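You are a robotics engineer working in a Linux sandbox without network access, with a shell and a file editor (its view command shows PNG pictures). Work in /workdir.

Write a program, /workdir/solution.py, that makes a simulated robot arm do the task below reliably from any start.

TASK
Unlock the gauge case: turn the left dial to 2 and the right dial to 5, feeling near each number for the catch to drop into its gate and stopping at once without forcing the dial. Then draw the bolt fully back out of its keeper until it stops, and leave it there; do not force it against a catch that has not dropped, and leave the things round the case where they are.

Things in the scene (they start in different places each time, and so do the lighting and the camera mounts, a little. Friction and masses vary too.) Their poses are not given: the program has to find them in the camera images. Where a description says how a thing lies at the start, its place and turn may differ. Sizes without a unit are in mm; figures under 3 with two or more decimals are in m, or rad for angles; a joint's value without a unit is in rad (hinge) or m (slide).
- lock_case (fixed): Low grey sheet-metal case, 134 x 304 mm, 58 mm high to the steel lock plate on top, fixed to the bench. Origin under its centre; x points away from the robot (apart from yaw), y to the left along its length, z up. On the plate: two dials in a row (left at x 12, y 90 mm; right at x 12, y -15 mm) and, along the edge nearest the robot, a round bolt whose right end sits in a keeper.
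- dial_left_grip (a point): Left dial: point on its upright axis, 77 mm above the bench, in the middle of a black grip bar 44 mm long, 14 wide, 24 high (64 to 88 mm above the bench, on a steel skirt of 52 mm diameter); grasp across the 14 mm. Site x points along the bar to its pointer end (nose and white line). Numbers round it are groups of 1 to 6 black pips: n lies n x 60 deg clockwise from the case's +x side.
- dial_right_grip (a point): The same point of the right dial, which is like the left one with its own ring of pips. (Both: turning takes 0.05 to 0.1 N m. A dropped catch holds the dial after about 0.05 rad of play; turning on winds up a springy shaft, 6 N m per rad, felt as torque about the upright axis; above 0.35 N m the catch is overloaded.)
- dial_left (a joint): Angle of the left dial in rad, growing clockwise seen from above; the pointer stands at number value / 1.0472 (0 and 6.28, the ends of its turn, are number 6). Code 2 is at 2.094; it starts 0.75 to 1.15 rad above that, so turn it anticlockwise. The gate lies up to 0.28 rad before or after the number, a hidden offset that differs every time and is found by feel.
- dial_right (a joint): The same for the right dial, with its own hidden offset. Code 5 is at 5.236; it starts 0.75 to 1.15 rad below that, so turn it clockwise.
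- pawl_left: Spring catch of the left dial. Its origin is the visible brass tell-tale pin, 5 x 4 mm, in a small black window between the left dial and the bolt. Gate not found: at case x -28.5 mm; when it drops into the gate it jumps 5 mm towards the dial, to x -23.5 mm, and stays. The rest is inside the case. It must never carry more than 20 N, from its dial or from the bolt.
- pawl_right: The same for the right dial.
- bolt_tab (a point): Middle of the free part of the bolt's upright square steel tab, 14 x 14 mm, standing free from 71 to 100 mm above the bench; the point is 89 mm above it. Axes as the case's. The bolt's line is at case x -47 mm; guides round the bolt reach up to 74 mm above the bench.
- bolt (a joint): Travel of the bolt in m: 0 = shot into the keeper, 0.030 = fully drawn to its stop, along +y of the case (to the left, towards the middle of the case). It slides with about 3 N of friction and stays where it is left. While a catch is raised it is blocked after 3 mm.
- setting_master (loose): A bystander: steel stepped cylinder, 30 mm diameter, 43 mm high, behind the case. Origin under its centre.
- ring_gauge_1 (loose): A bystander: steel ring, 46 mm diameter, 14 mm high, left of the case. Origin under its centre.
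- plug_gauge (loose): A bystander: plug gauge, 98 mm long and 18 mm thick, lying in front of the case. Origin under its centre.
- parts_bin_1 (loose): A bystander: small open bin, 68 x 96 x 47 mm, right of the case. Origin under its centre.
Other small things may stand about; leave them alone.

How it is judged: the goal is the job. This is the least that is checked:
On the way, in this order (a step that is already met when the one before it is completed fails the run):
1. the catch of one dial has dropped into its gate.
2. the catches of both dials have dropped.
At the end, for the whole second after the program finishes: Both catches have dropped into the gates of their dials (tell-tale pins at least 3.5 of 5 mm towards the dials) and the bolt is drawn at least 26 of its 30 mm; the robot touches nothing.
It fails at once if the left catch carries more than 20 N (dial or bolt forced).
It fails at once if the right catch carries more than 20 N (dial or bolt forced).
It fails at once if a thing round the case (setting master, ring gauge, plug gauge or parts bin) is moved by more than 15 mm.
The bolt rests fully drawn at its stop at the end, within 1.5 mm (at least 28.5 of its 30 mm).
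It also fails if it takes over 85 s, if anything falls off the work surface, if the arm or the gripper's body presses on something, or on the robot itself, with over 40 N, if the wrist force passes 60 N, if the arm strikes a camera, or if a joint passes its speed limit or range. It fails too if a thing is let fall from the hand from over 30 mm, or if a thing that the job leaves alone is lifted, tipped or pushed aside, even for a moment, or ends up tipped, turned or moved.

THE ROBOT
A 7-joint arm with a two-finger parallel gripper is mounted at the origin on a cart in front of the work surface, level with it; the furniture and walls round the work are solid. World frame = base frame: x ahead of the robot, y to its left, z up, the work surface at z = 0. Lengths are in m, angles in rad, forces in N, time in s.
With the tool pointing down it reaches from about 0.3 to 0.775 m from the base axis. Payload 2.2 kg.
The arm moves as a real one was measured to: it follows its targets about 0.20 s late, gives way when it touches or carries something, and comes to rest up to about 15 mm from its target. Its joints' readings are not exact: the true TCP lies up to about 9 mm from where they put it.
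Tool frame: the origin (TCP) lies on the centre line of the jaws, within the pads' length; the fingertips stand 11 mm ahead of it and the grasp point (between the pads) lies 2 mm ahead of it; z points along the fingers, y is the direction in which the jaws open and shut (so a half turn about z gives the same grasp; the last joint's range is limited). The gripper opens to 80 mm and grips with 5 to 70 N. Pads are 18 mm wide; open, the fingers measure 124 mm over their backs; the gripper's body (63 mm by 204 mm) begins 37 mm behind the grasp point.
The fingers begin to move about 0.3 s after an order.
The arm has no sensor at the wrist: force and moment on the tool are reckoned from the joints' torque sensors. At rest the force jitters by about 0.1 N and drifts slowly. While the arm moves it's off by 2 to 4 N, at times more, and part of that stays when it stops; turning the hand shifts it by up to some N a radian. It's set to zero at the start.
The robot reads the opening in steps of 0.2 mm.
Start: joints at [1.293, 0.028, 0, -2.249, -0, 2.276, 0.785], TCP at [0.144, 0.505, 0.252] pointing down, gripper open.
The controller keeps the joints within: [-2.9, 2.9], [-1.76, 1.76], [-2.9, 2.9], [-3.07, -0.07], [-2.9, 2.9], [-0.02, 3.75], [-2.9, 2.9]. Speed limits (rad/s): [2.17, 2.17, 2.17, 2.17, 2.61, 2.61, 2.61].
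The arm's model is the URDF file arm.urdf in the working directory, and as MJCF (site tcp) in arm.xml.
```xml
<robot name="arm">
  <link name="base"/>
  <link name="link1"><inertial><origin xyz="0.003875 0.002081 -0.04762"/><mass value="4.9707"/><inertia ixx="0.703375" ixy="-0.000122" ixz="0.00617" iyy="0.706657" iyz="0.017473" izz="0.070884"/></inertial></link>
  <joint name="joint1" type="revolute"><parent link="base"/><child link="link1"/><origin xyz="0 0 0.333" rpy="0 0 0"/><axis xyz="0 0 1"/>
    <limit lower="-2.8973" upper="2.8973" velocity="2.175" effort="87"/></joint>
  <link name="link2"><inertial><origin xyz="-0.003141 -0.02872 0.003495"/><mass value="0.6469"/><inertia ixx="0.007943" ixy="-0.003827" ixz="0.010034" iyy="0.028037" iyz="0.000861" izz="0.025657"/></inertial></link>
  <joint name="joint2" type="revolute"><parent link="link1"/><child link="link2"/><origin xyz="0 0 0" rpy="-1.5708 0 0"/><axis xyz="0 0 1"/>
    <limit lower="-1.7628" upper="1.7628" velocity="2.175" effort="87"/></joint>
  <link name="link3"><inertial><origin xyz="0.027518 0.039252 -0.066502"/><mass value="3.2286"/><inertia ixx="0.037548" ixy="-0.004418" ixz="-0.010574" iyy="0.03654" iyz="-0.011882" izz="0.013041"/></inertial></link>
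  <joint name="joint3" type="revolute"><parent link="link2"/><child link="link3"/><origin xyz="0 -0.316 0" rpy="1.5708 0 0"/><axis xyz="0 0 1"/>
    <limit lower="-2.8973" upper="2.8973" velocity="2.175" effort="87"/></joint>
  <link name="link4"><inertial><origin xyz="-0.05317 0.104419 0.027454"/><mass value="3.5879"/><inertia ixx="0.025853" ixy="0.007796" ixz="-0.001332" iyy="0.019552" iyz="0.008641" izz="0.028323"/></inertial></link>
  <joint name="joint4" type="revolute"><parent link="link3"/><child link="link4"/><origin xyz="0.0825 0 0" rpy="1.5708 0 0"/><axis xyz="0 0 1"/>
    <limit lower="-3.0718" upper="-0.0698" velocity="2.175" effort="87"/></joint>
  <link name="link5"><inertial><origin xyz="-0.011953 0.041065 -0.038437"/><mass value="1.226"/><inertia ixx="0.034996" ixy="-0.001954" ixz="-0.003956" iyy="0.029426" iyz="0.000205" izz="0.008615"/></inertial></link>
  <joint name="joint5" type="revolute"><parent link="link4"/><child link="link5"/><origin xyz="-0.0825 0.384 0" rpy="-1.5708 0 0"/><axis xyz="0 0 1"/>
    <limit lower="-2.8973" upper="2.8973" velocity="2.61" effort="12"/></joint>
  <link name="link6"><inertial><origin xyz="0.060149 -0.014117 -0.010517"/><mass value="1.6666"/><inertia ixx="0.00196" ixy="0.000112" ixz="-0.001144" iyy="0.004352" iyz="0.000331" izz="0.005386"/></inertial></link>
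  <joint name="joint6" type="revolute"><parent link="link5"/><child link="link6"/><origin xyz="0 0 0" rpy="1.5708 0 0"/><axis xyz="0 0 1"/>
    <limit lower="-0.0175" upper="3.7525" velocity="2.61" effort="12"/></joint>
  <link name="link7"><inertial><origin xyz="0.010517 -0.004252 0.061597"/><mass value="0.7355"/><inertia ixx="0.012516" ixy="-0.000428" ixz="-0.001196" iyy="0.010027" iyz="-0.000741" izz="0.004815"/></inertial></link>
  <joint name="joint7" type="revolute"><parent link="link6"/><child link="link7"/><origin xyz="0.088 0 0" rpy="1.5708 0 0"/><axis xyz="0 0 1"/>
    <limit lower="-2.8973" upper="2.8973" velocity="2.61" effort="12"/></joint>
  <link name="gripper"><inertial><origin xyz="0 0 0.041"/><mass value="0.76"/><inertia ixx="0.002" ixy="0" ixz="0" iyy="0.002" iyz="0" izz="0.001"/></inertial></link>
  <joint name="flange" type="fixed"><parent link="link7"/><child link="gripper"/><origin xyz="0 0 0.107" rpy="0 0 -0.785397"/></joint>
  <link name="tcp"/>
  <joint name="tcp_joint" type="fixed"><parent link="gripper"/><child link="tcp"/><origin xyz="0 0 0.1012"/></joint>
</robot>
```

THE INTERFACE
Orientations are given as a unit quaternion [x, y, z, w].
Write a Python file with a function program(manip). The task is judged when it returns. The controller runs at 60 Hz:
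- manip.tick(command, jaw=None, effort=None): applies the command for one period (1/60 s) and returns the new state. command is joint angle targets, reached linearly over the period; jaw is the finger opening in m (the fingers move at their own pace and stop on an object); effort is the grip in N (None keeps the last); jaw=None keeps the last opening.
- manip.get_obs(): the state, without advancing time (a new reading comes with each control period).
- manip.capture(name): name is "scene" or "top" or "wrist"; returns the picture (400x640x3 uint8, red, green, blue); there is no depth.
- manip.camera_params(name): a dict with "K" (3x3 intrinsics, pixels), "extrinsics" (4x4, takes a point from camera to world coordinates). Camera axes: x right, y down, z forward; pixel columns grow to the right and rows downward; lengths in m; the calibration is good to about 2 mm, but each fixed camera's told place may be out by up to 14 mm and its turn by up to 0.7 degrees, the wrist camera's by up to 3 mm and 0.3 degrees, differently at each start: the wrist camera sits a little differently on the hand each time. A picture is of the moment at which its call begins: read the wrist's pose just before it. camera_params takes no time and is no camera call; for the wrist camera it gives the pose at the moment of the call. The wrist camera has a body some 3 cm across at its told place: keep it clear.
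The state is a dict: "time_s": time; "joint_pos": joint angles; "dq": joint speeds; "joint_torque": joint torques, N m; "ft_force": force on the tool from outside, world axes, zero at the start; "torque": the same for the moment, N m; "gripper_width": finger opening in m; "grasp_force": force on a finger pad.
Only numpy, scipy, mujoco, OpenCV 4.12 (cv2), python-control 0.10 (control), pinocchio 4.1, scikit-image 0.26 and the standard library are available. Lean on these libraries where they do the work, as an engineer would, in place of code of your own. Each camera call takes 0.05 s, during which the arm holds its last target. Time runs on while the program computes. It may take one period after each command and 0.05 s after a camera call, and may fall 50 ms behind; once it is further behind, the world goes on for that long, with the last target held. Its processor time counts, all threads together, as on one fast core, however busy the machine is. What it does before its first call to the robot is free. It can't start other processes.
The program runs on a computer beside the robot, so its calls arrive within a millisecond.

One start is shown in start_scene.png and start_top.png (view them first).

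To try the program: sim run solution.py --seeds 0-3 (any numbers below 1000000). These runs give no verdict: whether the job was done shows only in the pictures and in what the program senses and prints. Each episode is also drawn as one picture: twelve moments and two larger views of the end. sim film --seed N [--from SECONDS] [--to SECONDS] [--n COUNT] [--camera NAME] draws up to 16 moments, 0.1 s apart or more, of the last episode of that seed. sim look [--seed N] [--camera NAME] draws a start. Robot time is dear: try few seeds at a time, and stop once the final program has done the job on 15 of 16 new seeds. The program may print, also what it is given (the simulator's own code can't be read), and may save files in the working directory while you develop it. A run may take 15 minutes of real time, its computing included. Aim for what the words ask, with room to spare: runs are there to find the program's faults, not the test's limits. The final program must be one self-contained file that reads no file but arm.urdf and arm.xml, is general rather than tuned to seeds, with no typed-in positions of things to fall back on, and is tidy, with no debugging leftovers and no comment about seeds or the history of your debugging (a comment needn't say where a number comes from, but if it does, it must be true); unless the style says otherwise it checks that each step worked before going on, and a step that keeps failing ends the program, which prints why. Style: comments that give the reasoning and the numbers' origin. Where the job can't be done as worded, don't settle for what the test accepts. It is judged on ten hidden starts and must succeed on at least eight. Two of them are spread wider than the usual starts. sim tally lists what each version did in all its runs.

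View /workdir/start_scene.png

View /workdir/start_top.png

```bash
cd /workdir; ls -la; cat arm.xml; sim --help; nproc
```

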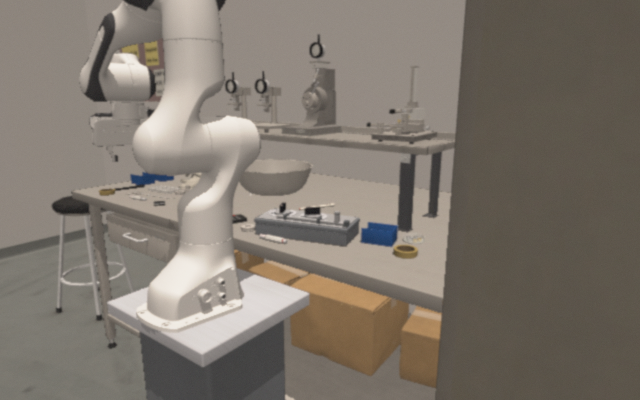

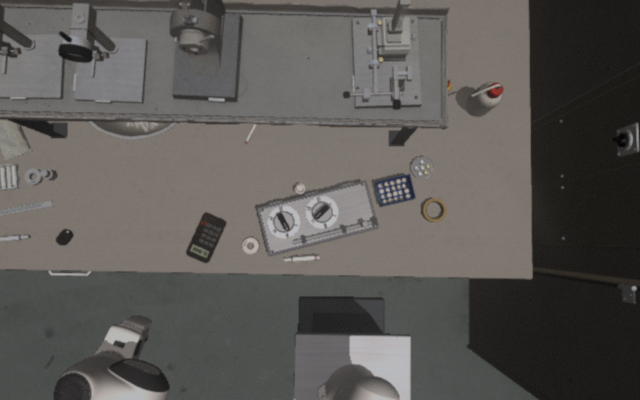

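```text
total 680
drwxr-xr-x  3 agent agent   4096 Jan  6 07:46 .
drwxr-xr-x 23 root  root    4096 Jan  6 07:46 ..
-rw-r--r--  1 agent agent   3571 Jan  1  1970 arm.urdf
-rw-r--r--  1 agent agent   2540 Jan  1  1970 arm.xml
drwxr-xr-x  2 agent agent   4096 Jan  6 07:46 pics
-rw-r--r--  1 agent agent 324771 Jan  1  1970 start_scene.png
-rw-r--r--  1 agent agent 348019 Jan  1  1970 start_top.png
<mujoco model="arm">
  <compiler angle="radian" eulerseq="XYZ"/>
  <worldbody>
    <body name="link1" pos="0 0 0.333" euler="0 0 0">
      <joint name="joint1" axis="0 0 1" range="-2.8973 2.8973" armature="0.17"/>
      <inertial pos="0.003875 0.002081 -0.04762" mass="4.9707" fullinertia="0.703375 0.706657 0.070884 -0.000122 0.00617 0.017473"/>
      <body name="link2" pos="0 0 0" euler="-1.5708 0 0">
        <joint name="joint2" axis="0 0 1" range="-1.7628 1.7628" armature="0.142"/>
        <inertial pos="-0.003141 -0.02872 0.003495" mass="0.6469" fullinertia="0.007943 0.028037 0.025657 -0.003827 0.010034 0.000861"/>
        <body name="link3" pos="0 -0.316 0" euler="1.5708 0 0">
          <joint name="joint3" axis="0 0 1" range="-2.8973 2.8973" armature="0.112"/>
          <inertial pos="0.027518 0.039252 -0.066502" mass="3.2286" fullinertia="0.037548 0.03654 0.013041 -0.004418 -0.010574 -0.011882"/>
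          <body name="link4" pos="0.0825 0 0" euler="1.5708 0 0">
            <joint name="joint4" axis="0 0 1" range="-3.0718 -0.0698" armature="0.115"/>
            <inertial pos="-0.05317 0.104419 0.027454" mass="3.5879" fullinertia="0.025853 0.019552 0.028323 0.007796 -0.001332 0.008641"/>
            <body name="link5" pos="-0.0825 0.384 0" euler="-1.5708 0 0">
              <joint name="joint5" axis="0 0 1" range="-2.8973 2.8973" armature="0.0456"/>
              <inertial pos="-0.011953 0.041065 -0.038437" mass="1.226" fullinertia="0.034996 0.029426 0.008615 -0.001954 -0.003956 0.000205"/>
              <body name="link6" pos="0 0 0" euler="1.5708 0 0">
                <joint name="joint6" axis="0 0 1" range="-0.0175 3.7525" armature="0.0421"/>
                <inertial pos="0.060149 -0.014117 -0.010517" mass="1.6666" fullinertia="0.00196 0.004352 0.005386 0.000112 -0.001144 0.000331"/>
                <body name="link7" pos="0.088 0 0" euler="1.5708 0 0">
                  <joint name="joint7" axis="0 0 1" range="-2.8973 2.8973" armature="0.0293"/>
                  <inertial pos="0.010517 -0.004252 0.061597" mass="0.7355" fullinertia="0.012516 0.010027 0.004815 -0.000428 -0.001196 -0.000741"/>
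                  <body name="gripper" pos="0 0 0.107" euler="0 0 -0.785397">
                    <inertial pos="0 0 0.041" mass="0.76" diaginertia="0.002 0.002 0.001"/>
                    <site name="tcp" pos="0 0 0.1012"/>
                  </body>
                </body>
              </body>
            </body>
          </body>
        </body>
      </body>
    </body>
  </worldbody>
</mujoco>usage: sim [-h] {run,look,film,tally} ...

positional arguments:
  {run,look,film,tally}

options:
  -h, --help            show this help message and exit
4
```

```bash
cd /workdir; sim run --help; sim look --help; sim film --help; sim tally; for s in 0 1 2 3 4 5; do sim look --seed $s --camera top; done; ls pics
```

```text
usage: sim run [-h] [--seeds SEEDS] [--film] program

positional arguments:
  program

options:
  -h, --help     show this help message and exit
  --seeds SEEDS
  --film
usage: sim look [-h] [--seed SEED] [--camera CAMERA]

options:
  -h, --help       show this help message and exit
  --seed SEED
  --camera CAMERA
usage: sim film [-h] [--seed SEED] [--from START] [--to STOP] [--n N]
                [--camera CAMERA]

options:
  -h, --help       show this help message and exit
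  --seed SEED
  --from START
  --to STOP
  --n N
  --camera CAMERA
no runs yet
picture: /workdir/pics/look_1.png
picture: /workdir/pics/look_2.png
picture: /workdir/pics/look_3.png
picture: /workdir/pics/look_4.png
picture: /workdir/pics/look_5.png
picture: /workdir/pics/look_6.png
look_1.png
look_2.png
look_3.png
look_4.png
look_5.png
look_6.png
```

```bash
cd /workdir; python -c "
import cv2,numpy as np
ims=[cv2.imread(f'pics/look_{i}.png') for i in range(1,7)]
print(ims[0].shape)
cv2.imwrite('m.png',np.vstack([np.hstack(ims[i:i+2]) for i in (0,2,4)]))
"
```

View /workdir/m.png

```text
(400, 640, 3)
```

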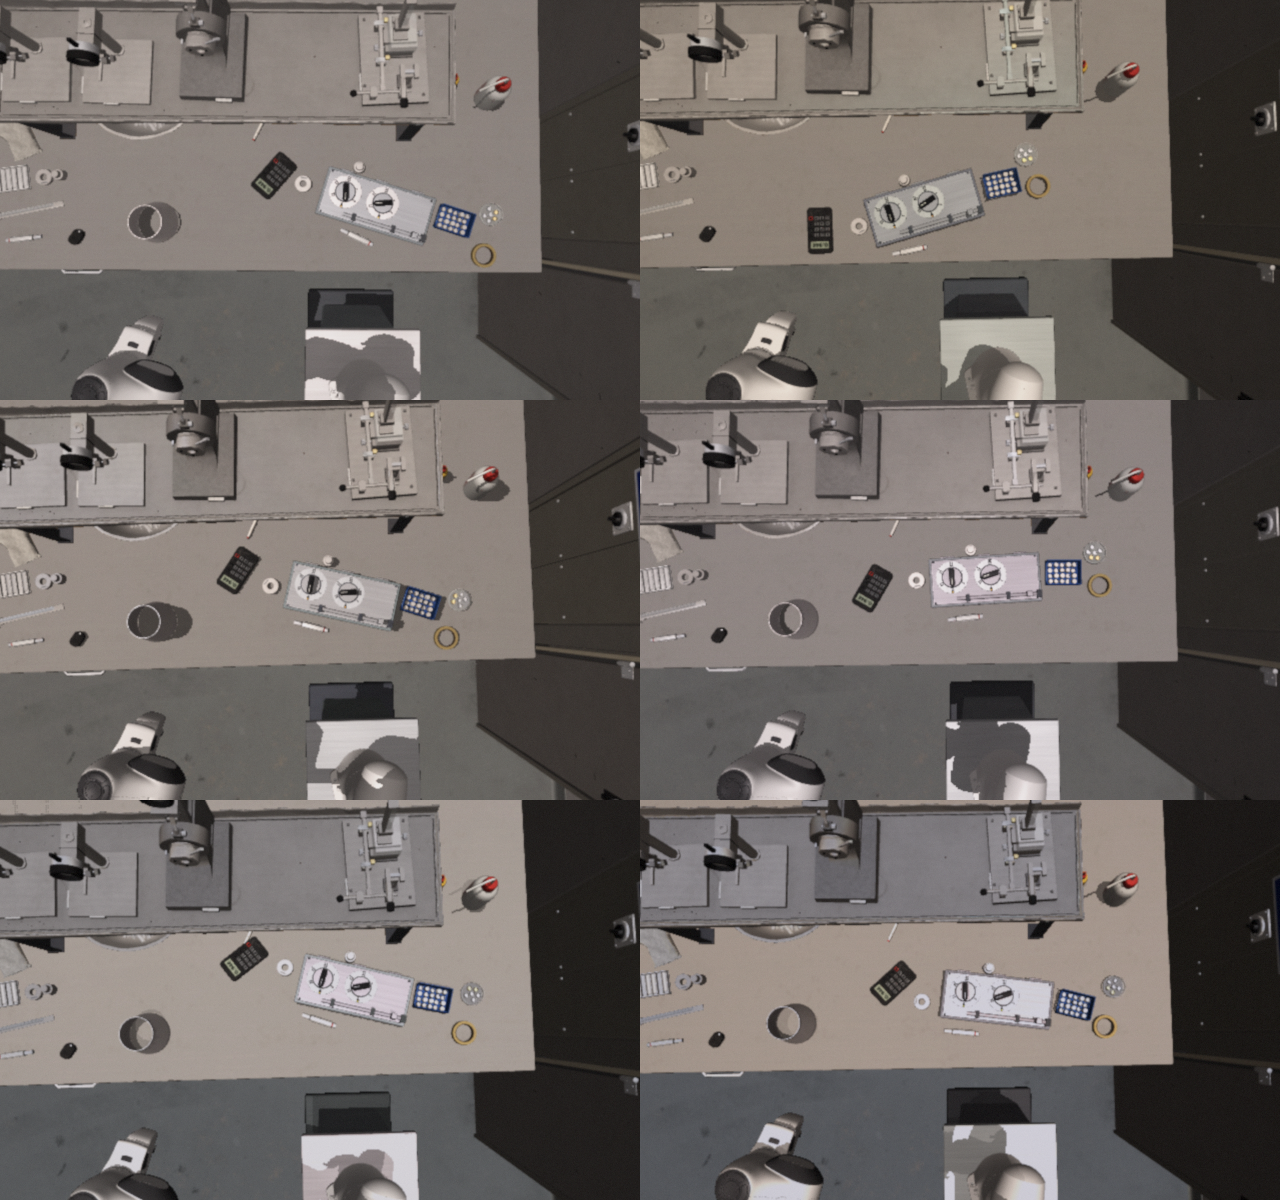

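```bash
cd /workdir; mkdir -p dev; cat > dev/p0.py <<'E'
import numpy as np, cv2, pickle
def program(m):
    np.set_printoptions(precision=4,suppress=True)
    print(m.get_obs())
    d={}
    for c in ("scene","top","wrist"):
        p=m.camera_params(c); print(c,p); d[c]=(p,m.capture(c))
    pickle.dump(d,open('/workdir/dev/p0.pkl','wb'))
    cv2.imwrite('/workdir/dev/w0.png',d['wrist'][1][...,::-1])
E
sim run dev/p0.py --seeds 0; ls dev pics
```

```text
seed 0: ran (1.45 s)
  peaks (forces smoothed over 0.04 s; joint_speed as a share of its limit): {'wrist_N': 0.03, 'joint_speed': 0.0}
  printed:
    {'time_s': 0.0, 'joint_pos': array([ 1.2929,  0.0271, -0.    , -2.2484, -0.    ,  2.2762,  0.7854]), 'dq': array([-0.002 , -0.0007, -0.0018, -0.0003,  0.0006,  0.0033,  0.0002]), 'joint_torque': array([  0.0129, -28.9551,   0.0527,  20.7496,   0.4725,   2.2407,
             0.0154]), 'ft_force': array([0., 0., 0.]), 'torque': array([-0.0021, -0.0014, -0.0032]), 'grasp_force': 0.0, 'gripper_width': 0.080565}
    scene {'K': array([[444.9396,   0.    , 319.7675],
           [  0.    , 444.9396, 203.3569],
           [  0.    ,   0.    ,   1.    ]]), 'extrinsics': array([[ 0.6136, -0.2186,  0.7587, -0.5538],
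           [-0.7887, -0.1241,  0.6021, -0.7636],
           [-0.0375, -0.9679, -0.2485,  0.4247],
           [ 0.    ,  0.    ,  0.    ,  1.    ]])}
    top {'K': array([[496.6571,   0.    , 328.1151],
           [  0.    , 496.6571, 200.9001],
           [  0.    ,   0.    ,   1.    ]]), 'extrinsics': array([[-0.003 , -0.9989,  0.0472,  0.4469],
           [-1.    ,  0.003 , -0.0009,  0.1   ],
           [ 0.0008, -0.0472, -0.9989,  1.3974],
           [ 0.    ,  0.    ,  0.    ,  1.    ]])}
    wrist {'K': array([[448.2081,   0.    , 315.9499],
           [  0.    , 448.2081, 199.8806],
           [  0.    ,   0.    ,   1.    ]]), 'extrinsics': array([[ 0.9615, -0.2598, -0.0891,  0.1649],
           [-0.2747, -0.91  , -0.3106,  0.5726],
           [-0.0004,  0.3231, -0.9464,  0.3345],
           [ 0.    ,  0.    ,  0.    ,  1.    ]])}
1 run
dev:
p0.pkl
p0.py
w0.png

pics:
look_1.png
look_2.png
look_3.png
look_4.png
look_5.png
look_6.png
```

View /workdir/dev/w0.png

```bash
cd /workdir; cat > dev/a.py <<'E'
import numpy as np, cv2, pickle, mujoco
np.set_printoptions(precision=4,suppress=True)
d=pickle.load(open('dev/p0.pkl','rb'))
m=mujoco.MjModel.from_xml_path('arm.xml');D=mujoco.MjData(m)
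D.qpos[:]=[ 1.2929,  0.0271, -0.    , -2.2484, -0.    ,  2.2762,  0.7854];mujoco.mj_forward(m,D)
T=np.eye(4);T[:3,:3]=D.site_xmat[0].reshape(3,3);T[:3,3]=D.site_xpos[0];print(T)
print(np.linalg.inv(T)@d['wrist'][0]['extrinsics'])
def ray(c,u,v):
    p=d[c][0];E=p['extrinsics'];return E[:3,3],E[:3,:3]@np.linalg.solve(p['K'],[u,v,1])
for uv,z in (((345,191),.08),((382,203),.08),((420,125),.3),((420,125),.35),((400,140),0),((400,270),0)):
    o,r=ray('top',*uv);print(uv,o+r*(z-o[2])/r[2])
cv2.imwrite('dev/s.png',cv2.resize(d['scene'][1][...,::-1],None,fx=2,fy=2))
cv2.imwrite('dev/t.png',cv2.resize(d['top'][1][140:270,290:500,::-1],None,fx=6,fy=6,interpolation=cv2.INTER_CUBIC))
E
python dev/a.py
```

View /workdir/dev/t.png

View /workdir/dev/s.png

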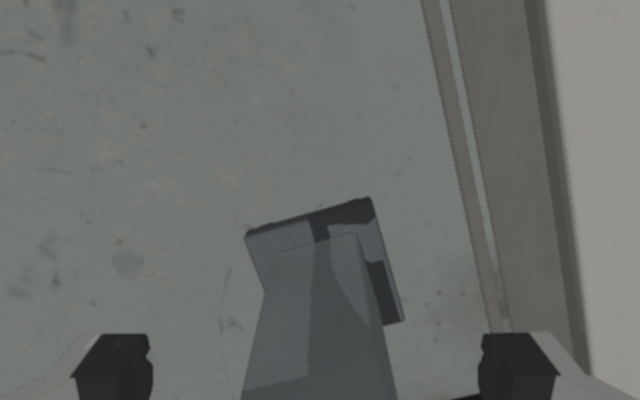

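```text
[[ 0.2743  0.9616  0.0002  0.1441]
 [ 0.9616 -0.2743  0.0007  0.505 ]
 [ 0.0007 -0.     -1.      0.2526]
 [ 0.      0.      0.      1.    ]]
[[-0.0004 -0.9461 -0.3238  0.0707]
 [ 1.     -0.0002 -0.0005  0.0015]
 [ 0.0004 -0.3238  0.9461 -0.0818]
 [ 0.      0.      0.      1.    ]]
(345, 191) [0.5354 0.0538 0.08  ]
(382, 203) [ 0.5032 -0.0443  0.08  ]
(420, 125) [ 0.6675 -0.1063  0.3   ]
(420, 125) [ 0.6575 -0.0969  0.35  ]
(400, 140) [ 0.6851 -0.1055  0.    ]
(400, 270) [ 0.3188 -0.1019  0.    ]
```

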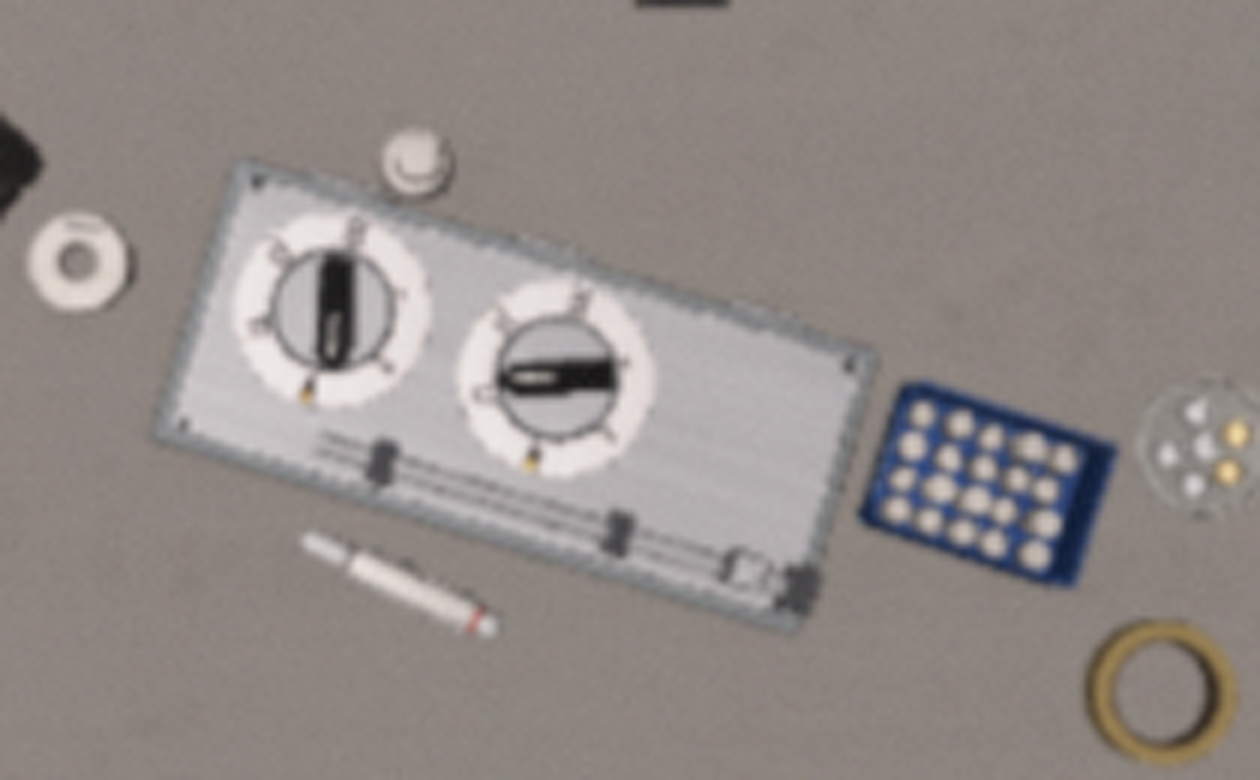

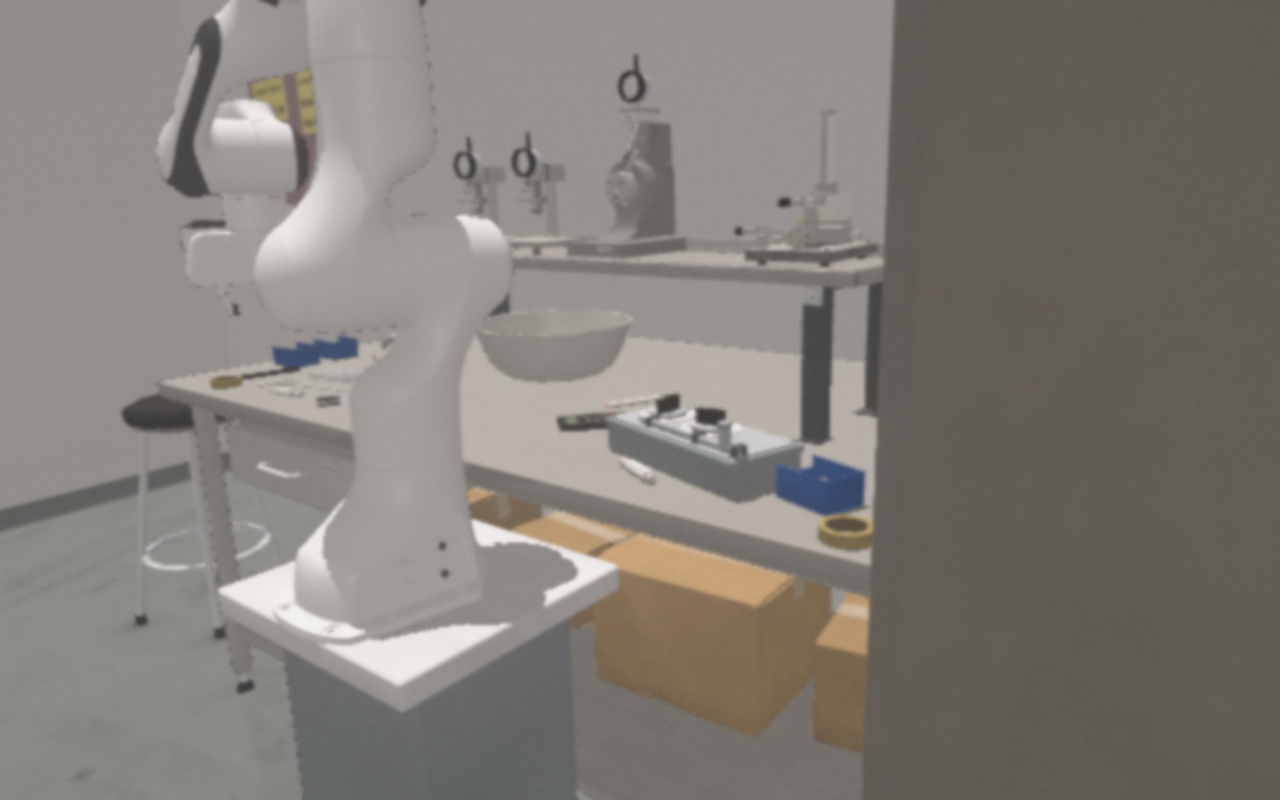

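```bash
cd /workdir; cat > dev/p1.py <<'E'
import numpy as np, cv2, pickle, mujoco
from scipy.spatial.transform import Rotation as Ro
M=mujoco.MjModel.from_xml_path('arm.xml');D=mujoco.MjData(M)
def fk(q):
    D.qpos[:]=q;mujoco.mj_kinematics(M,D);mujoco.mj_comPos(M,D)
    T=np.eye(4);T[:3,:3]=D.site_xmat[0].reshape(3,3);T[:3,3]=D.site_xpos[0];return T
def down(y): c,s=np.cos(y),np.sin(y);return np.array([[c,s,0],[s,-c,0],[0,0,-1.]])
def ik(p,y,q):
    q=q.copy();J=np.zeros((6,7));k=[0,1,3,4,5,6]
    for i in range(50):
        T=fk(q);e=np.r_[p-T[:3,3],Ro.from_matrix(down(y)@T[:3,:3].T).as_rotvec()]
        if np.abs(e).max()<1e-6:break
        mujoco.mj_jacSite(M,D,J[:3],J[3:],0);d=np.linalg.solve(J[:,k],e);q[k]+=d*min(1,.3/np.abs(d).max())
    return q
def program(m):
    np.set_printoptions(precision=4,suppress=True,linewidth=150)
    log=[];shots=[]
    S={'q':m.get_obs()['joint_pos'].copy()};S['q'][[2,4]]=0
    def tick(q,**k):
        o=m.tick(q,**k);S['q']=q;log.append((q.copy(),o));return o
    def mv(q1,T):
        q0=S['q'];n=int(T*60)
        for i in range(1,n+1):
            s=i/n;tick(q0+(q1-q0)*(10*s**3-15*s**4+6*s**5))
    def hold(T,**k):
        for i in range(int(T*60)):tick(S['q'],**k)
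    def shot(n):
        o=m.get_obs();p=m.camera_params('wrist');shots.append((n,o,p,m.capture('wrist')))
        print(n,o['time_s'],'qerr',o['joint_pos']-S['q'],'perr',1e3*(fk(o['joint_pos'])[:3,3]-fk(S['q'])[:3,3]),o['ft_force'],o['torque'])
    top=(m.camera_params('top'),m.capture('top'))
    mv(ik(np.array([.46,-.02,.24]),0,S['q']),2.5);hold(1);shot('look')
    mv(ik(np.array([.50,.02,.18]),0,S['q']),1.2);hold(1);shot('look2')
    mv(ik(np.array([.535,.054,.135]),0,S['q']),1.2);hold(1,jaw=.04);shot('left')
    hold(1,jaw=.014);shot('left14')
    hold(1,jaw=.0);shot('left0')
    q0=S['q'].copy()
    for i in range(240): tick(q0-np.eye(7)[6]*.08*i/60)
    hold(.5);q0=S['q'].copy()
    for i in range(120): tick(q0+np.eye(7)[6]*.08*i/60)
    hold(.5,jaw=.04);shot('turned')
    mv(ik(np.array([.503,-.044,.135]),1.9,S['q']),2);hold(1);shot('right')
    mv(ik(np.array([.41,-.12,.145]),-.3,S['q']),2);hold(1);shot('tab')
    q0=S['q'].copy();p0=fk(q0)[:3,3]
    for i in range(240): tick(ik(p0+np.array([.3,.95,0])*.01*i/60,-.3,S['q']))
    hold(1);shot('tab2')
    pickle.dump((top,log,shots),open('/workdir/dev/p1.pkl','wb'))
E
sim run dev/p1.py --seeds 0; cat > dev/b.py <<'E'
import numpy as np, cv2, pickle
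top,log,shots=pickle.load(open('dev/p1.pkl','rb'))
ims=[s[3][...,::-1] for s in shots]
ims=[ims[i] for i in (0,1,2,3,4,6,7,8)]
cv2.imwrite('m.png',np.vstack([np.hstack(ims[i:i+2]) for i in (0,2,4,6)]))
E
python dev/b.py; python -c "import matplotlib"
```

View /workdir/m.png

```text
seed 0: ran (29.7 s)
  peaks (forces smoothed over 0.04 s; joint_speed as a share of its limit): {'wrist_N': 1.07, 'joint_speed': 0.7}
  printed:
    look 3.55 qerr [ 0.0152  0.0288 -0.0147  0.0282  0.     -0.0218  0.0045] perr [ 4.5325  0.2288 -3.3995] [ 4.4514 -4.108  -0.8626] [-0.7498 -0.7803 -0.2547]
    look2 5.8 qerr [-0.0027 -0.0109 -0.0033 -0.0115 -0.     -0.0108 -0.0192] perr [-5.7441 -3.2324  0.0531] [ 2.6184 -4.4149 -0.7277] [-0.7932 -0.4703 -0.1667]
    left 8.05 qerr [-0.0026 -0.0122 -0.0033 -0.0125  0.     -0.0118 -0.019 ] perr [-5.6948 -3.8064  0.8888] [ 3.5879 -3.6895 -0.7186] [-0.6762 -0.6348 -0.2073]
    left14 9.1 qerr [-0.0025 -0.0123 -0.0032 -0.0125  0.0001 -0.0118 -0.019 ] perr [-5.699  -3.7572  0.9053] [ 3.5206 -3.7482 -0.6256] [-0.675  -0.6218 -0.2067]
    left0 10.15 qerr [-0.0026 -0.0122 -0.0032 -0.0125 -0.     -0.0118 -0.019 ] perr [-5.7203 -3.7851  0.8599] [ 3.5318 -3.9162 -0.5616] [-0.678  -0.6323 -0.2026]
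    turned 17.2 qerr [-0.0005 -0.0122 -0.0032 -0.0123 -0.     -0.0118 -0.018 ] perr [-5.7109 -2.7013  0.9529] [ 3.2068 -3.1975 -0.7304] [-0.5718 -0.5703 -0.1498]
    right 20.25 qerr [ 0.0094  0.0271 -0.0045  0.0297  0.     -0.02    0.0193] perr [ 5.1538  1.9406 -4.8135] [-2.973   0.9948 -0.5327] [ 0.1074  0.4598 -0.0474]
    tab 23.3 qerr [ 0.0095  0.028  -0.0055  0.0272  0.     -0.0205 -0.0131] perr [ 4.4473  0.4508 -4.435 ] [ 4.2441 -4.8227 -0.7545] [-0.8721 -0.7494 -0.2939]
    tab2 28.35 qerr [-0.0034  0.0215 -0.0046  0.0186  0.     -0.0176 -0.0203] perr [ 0.9521 -3.7104 -4.3475] [ 3.3745 -6.1231 -0.6204] [-1.048  -0.6171 -0.281 ]
seed 0 drawn, picture: /workdir/pics/film_2_0.png
1 run
```

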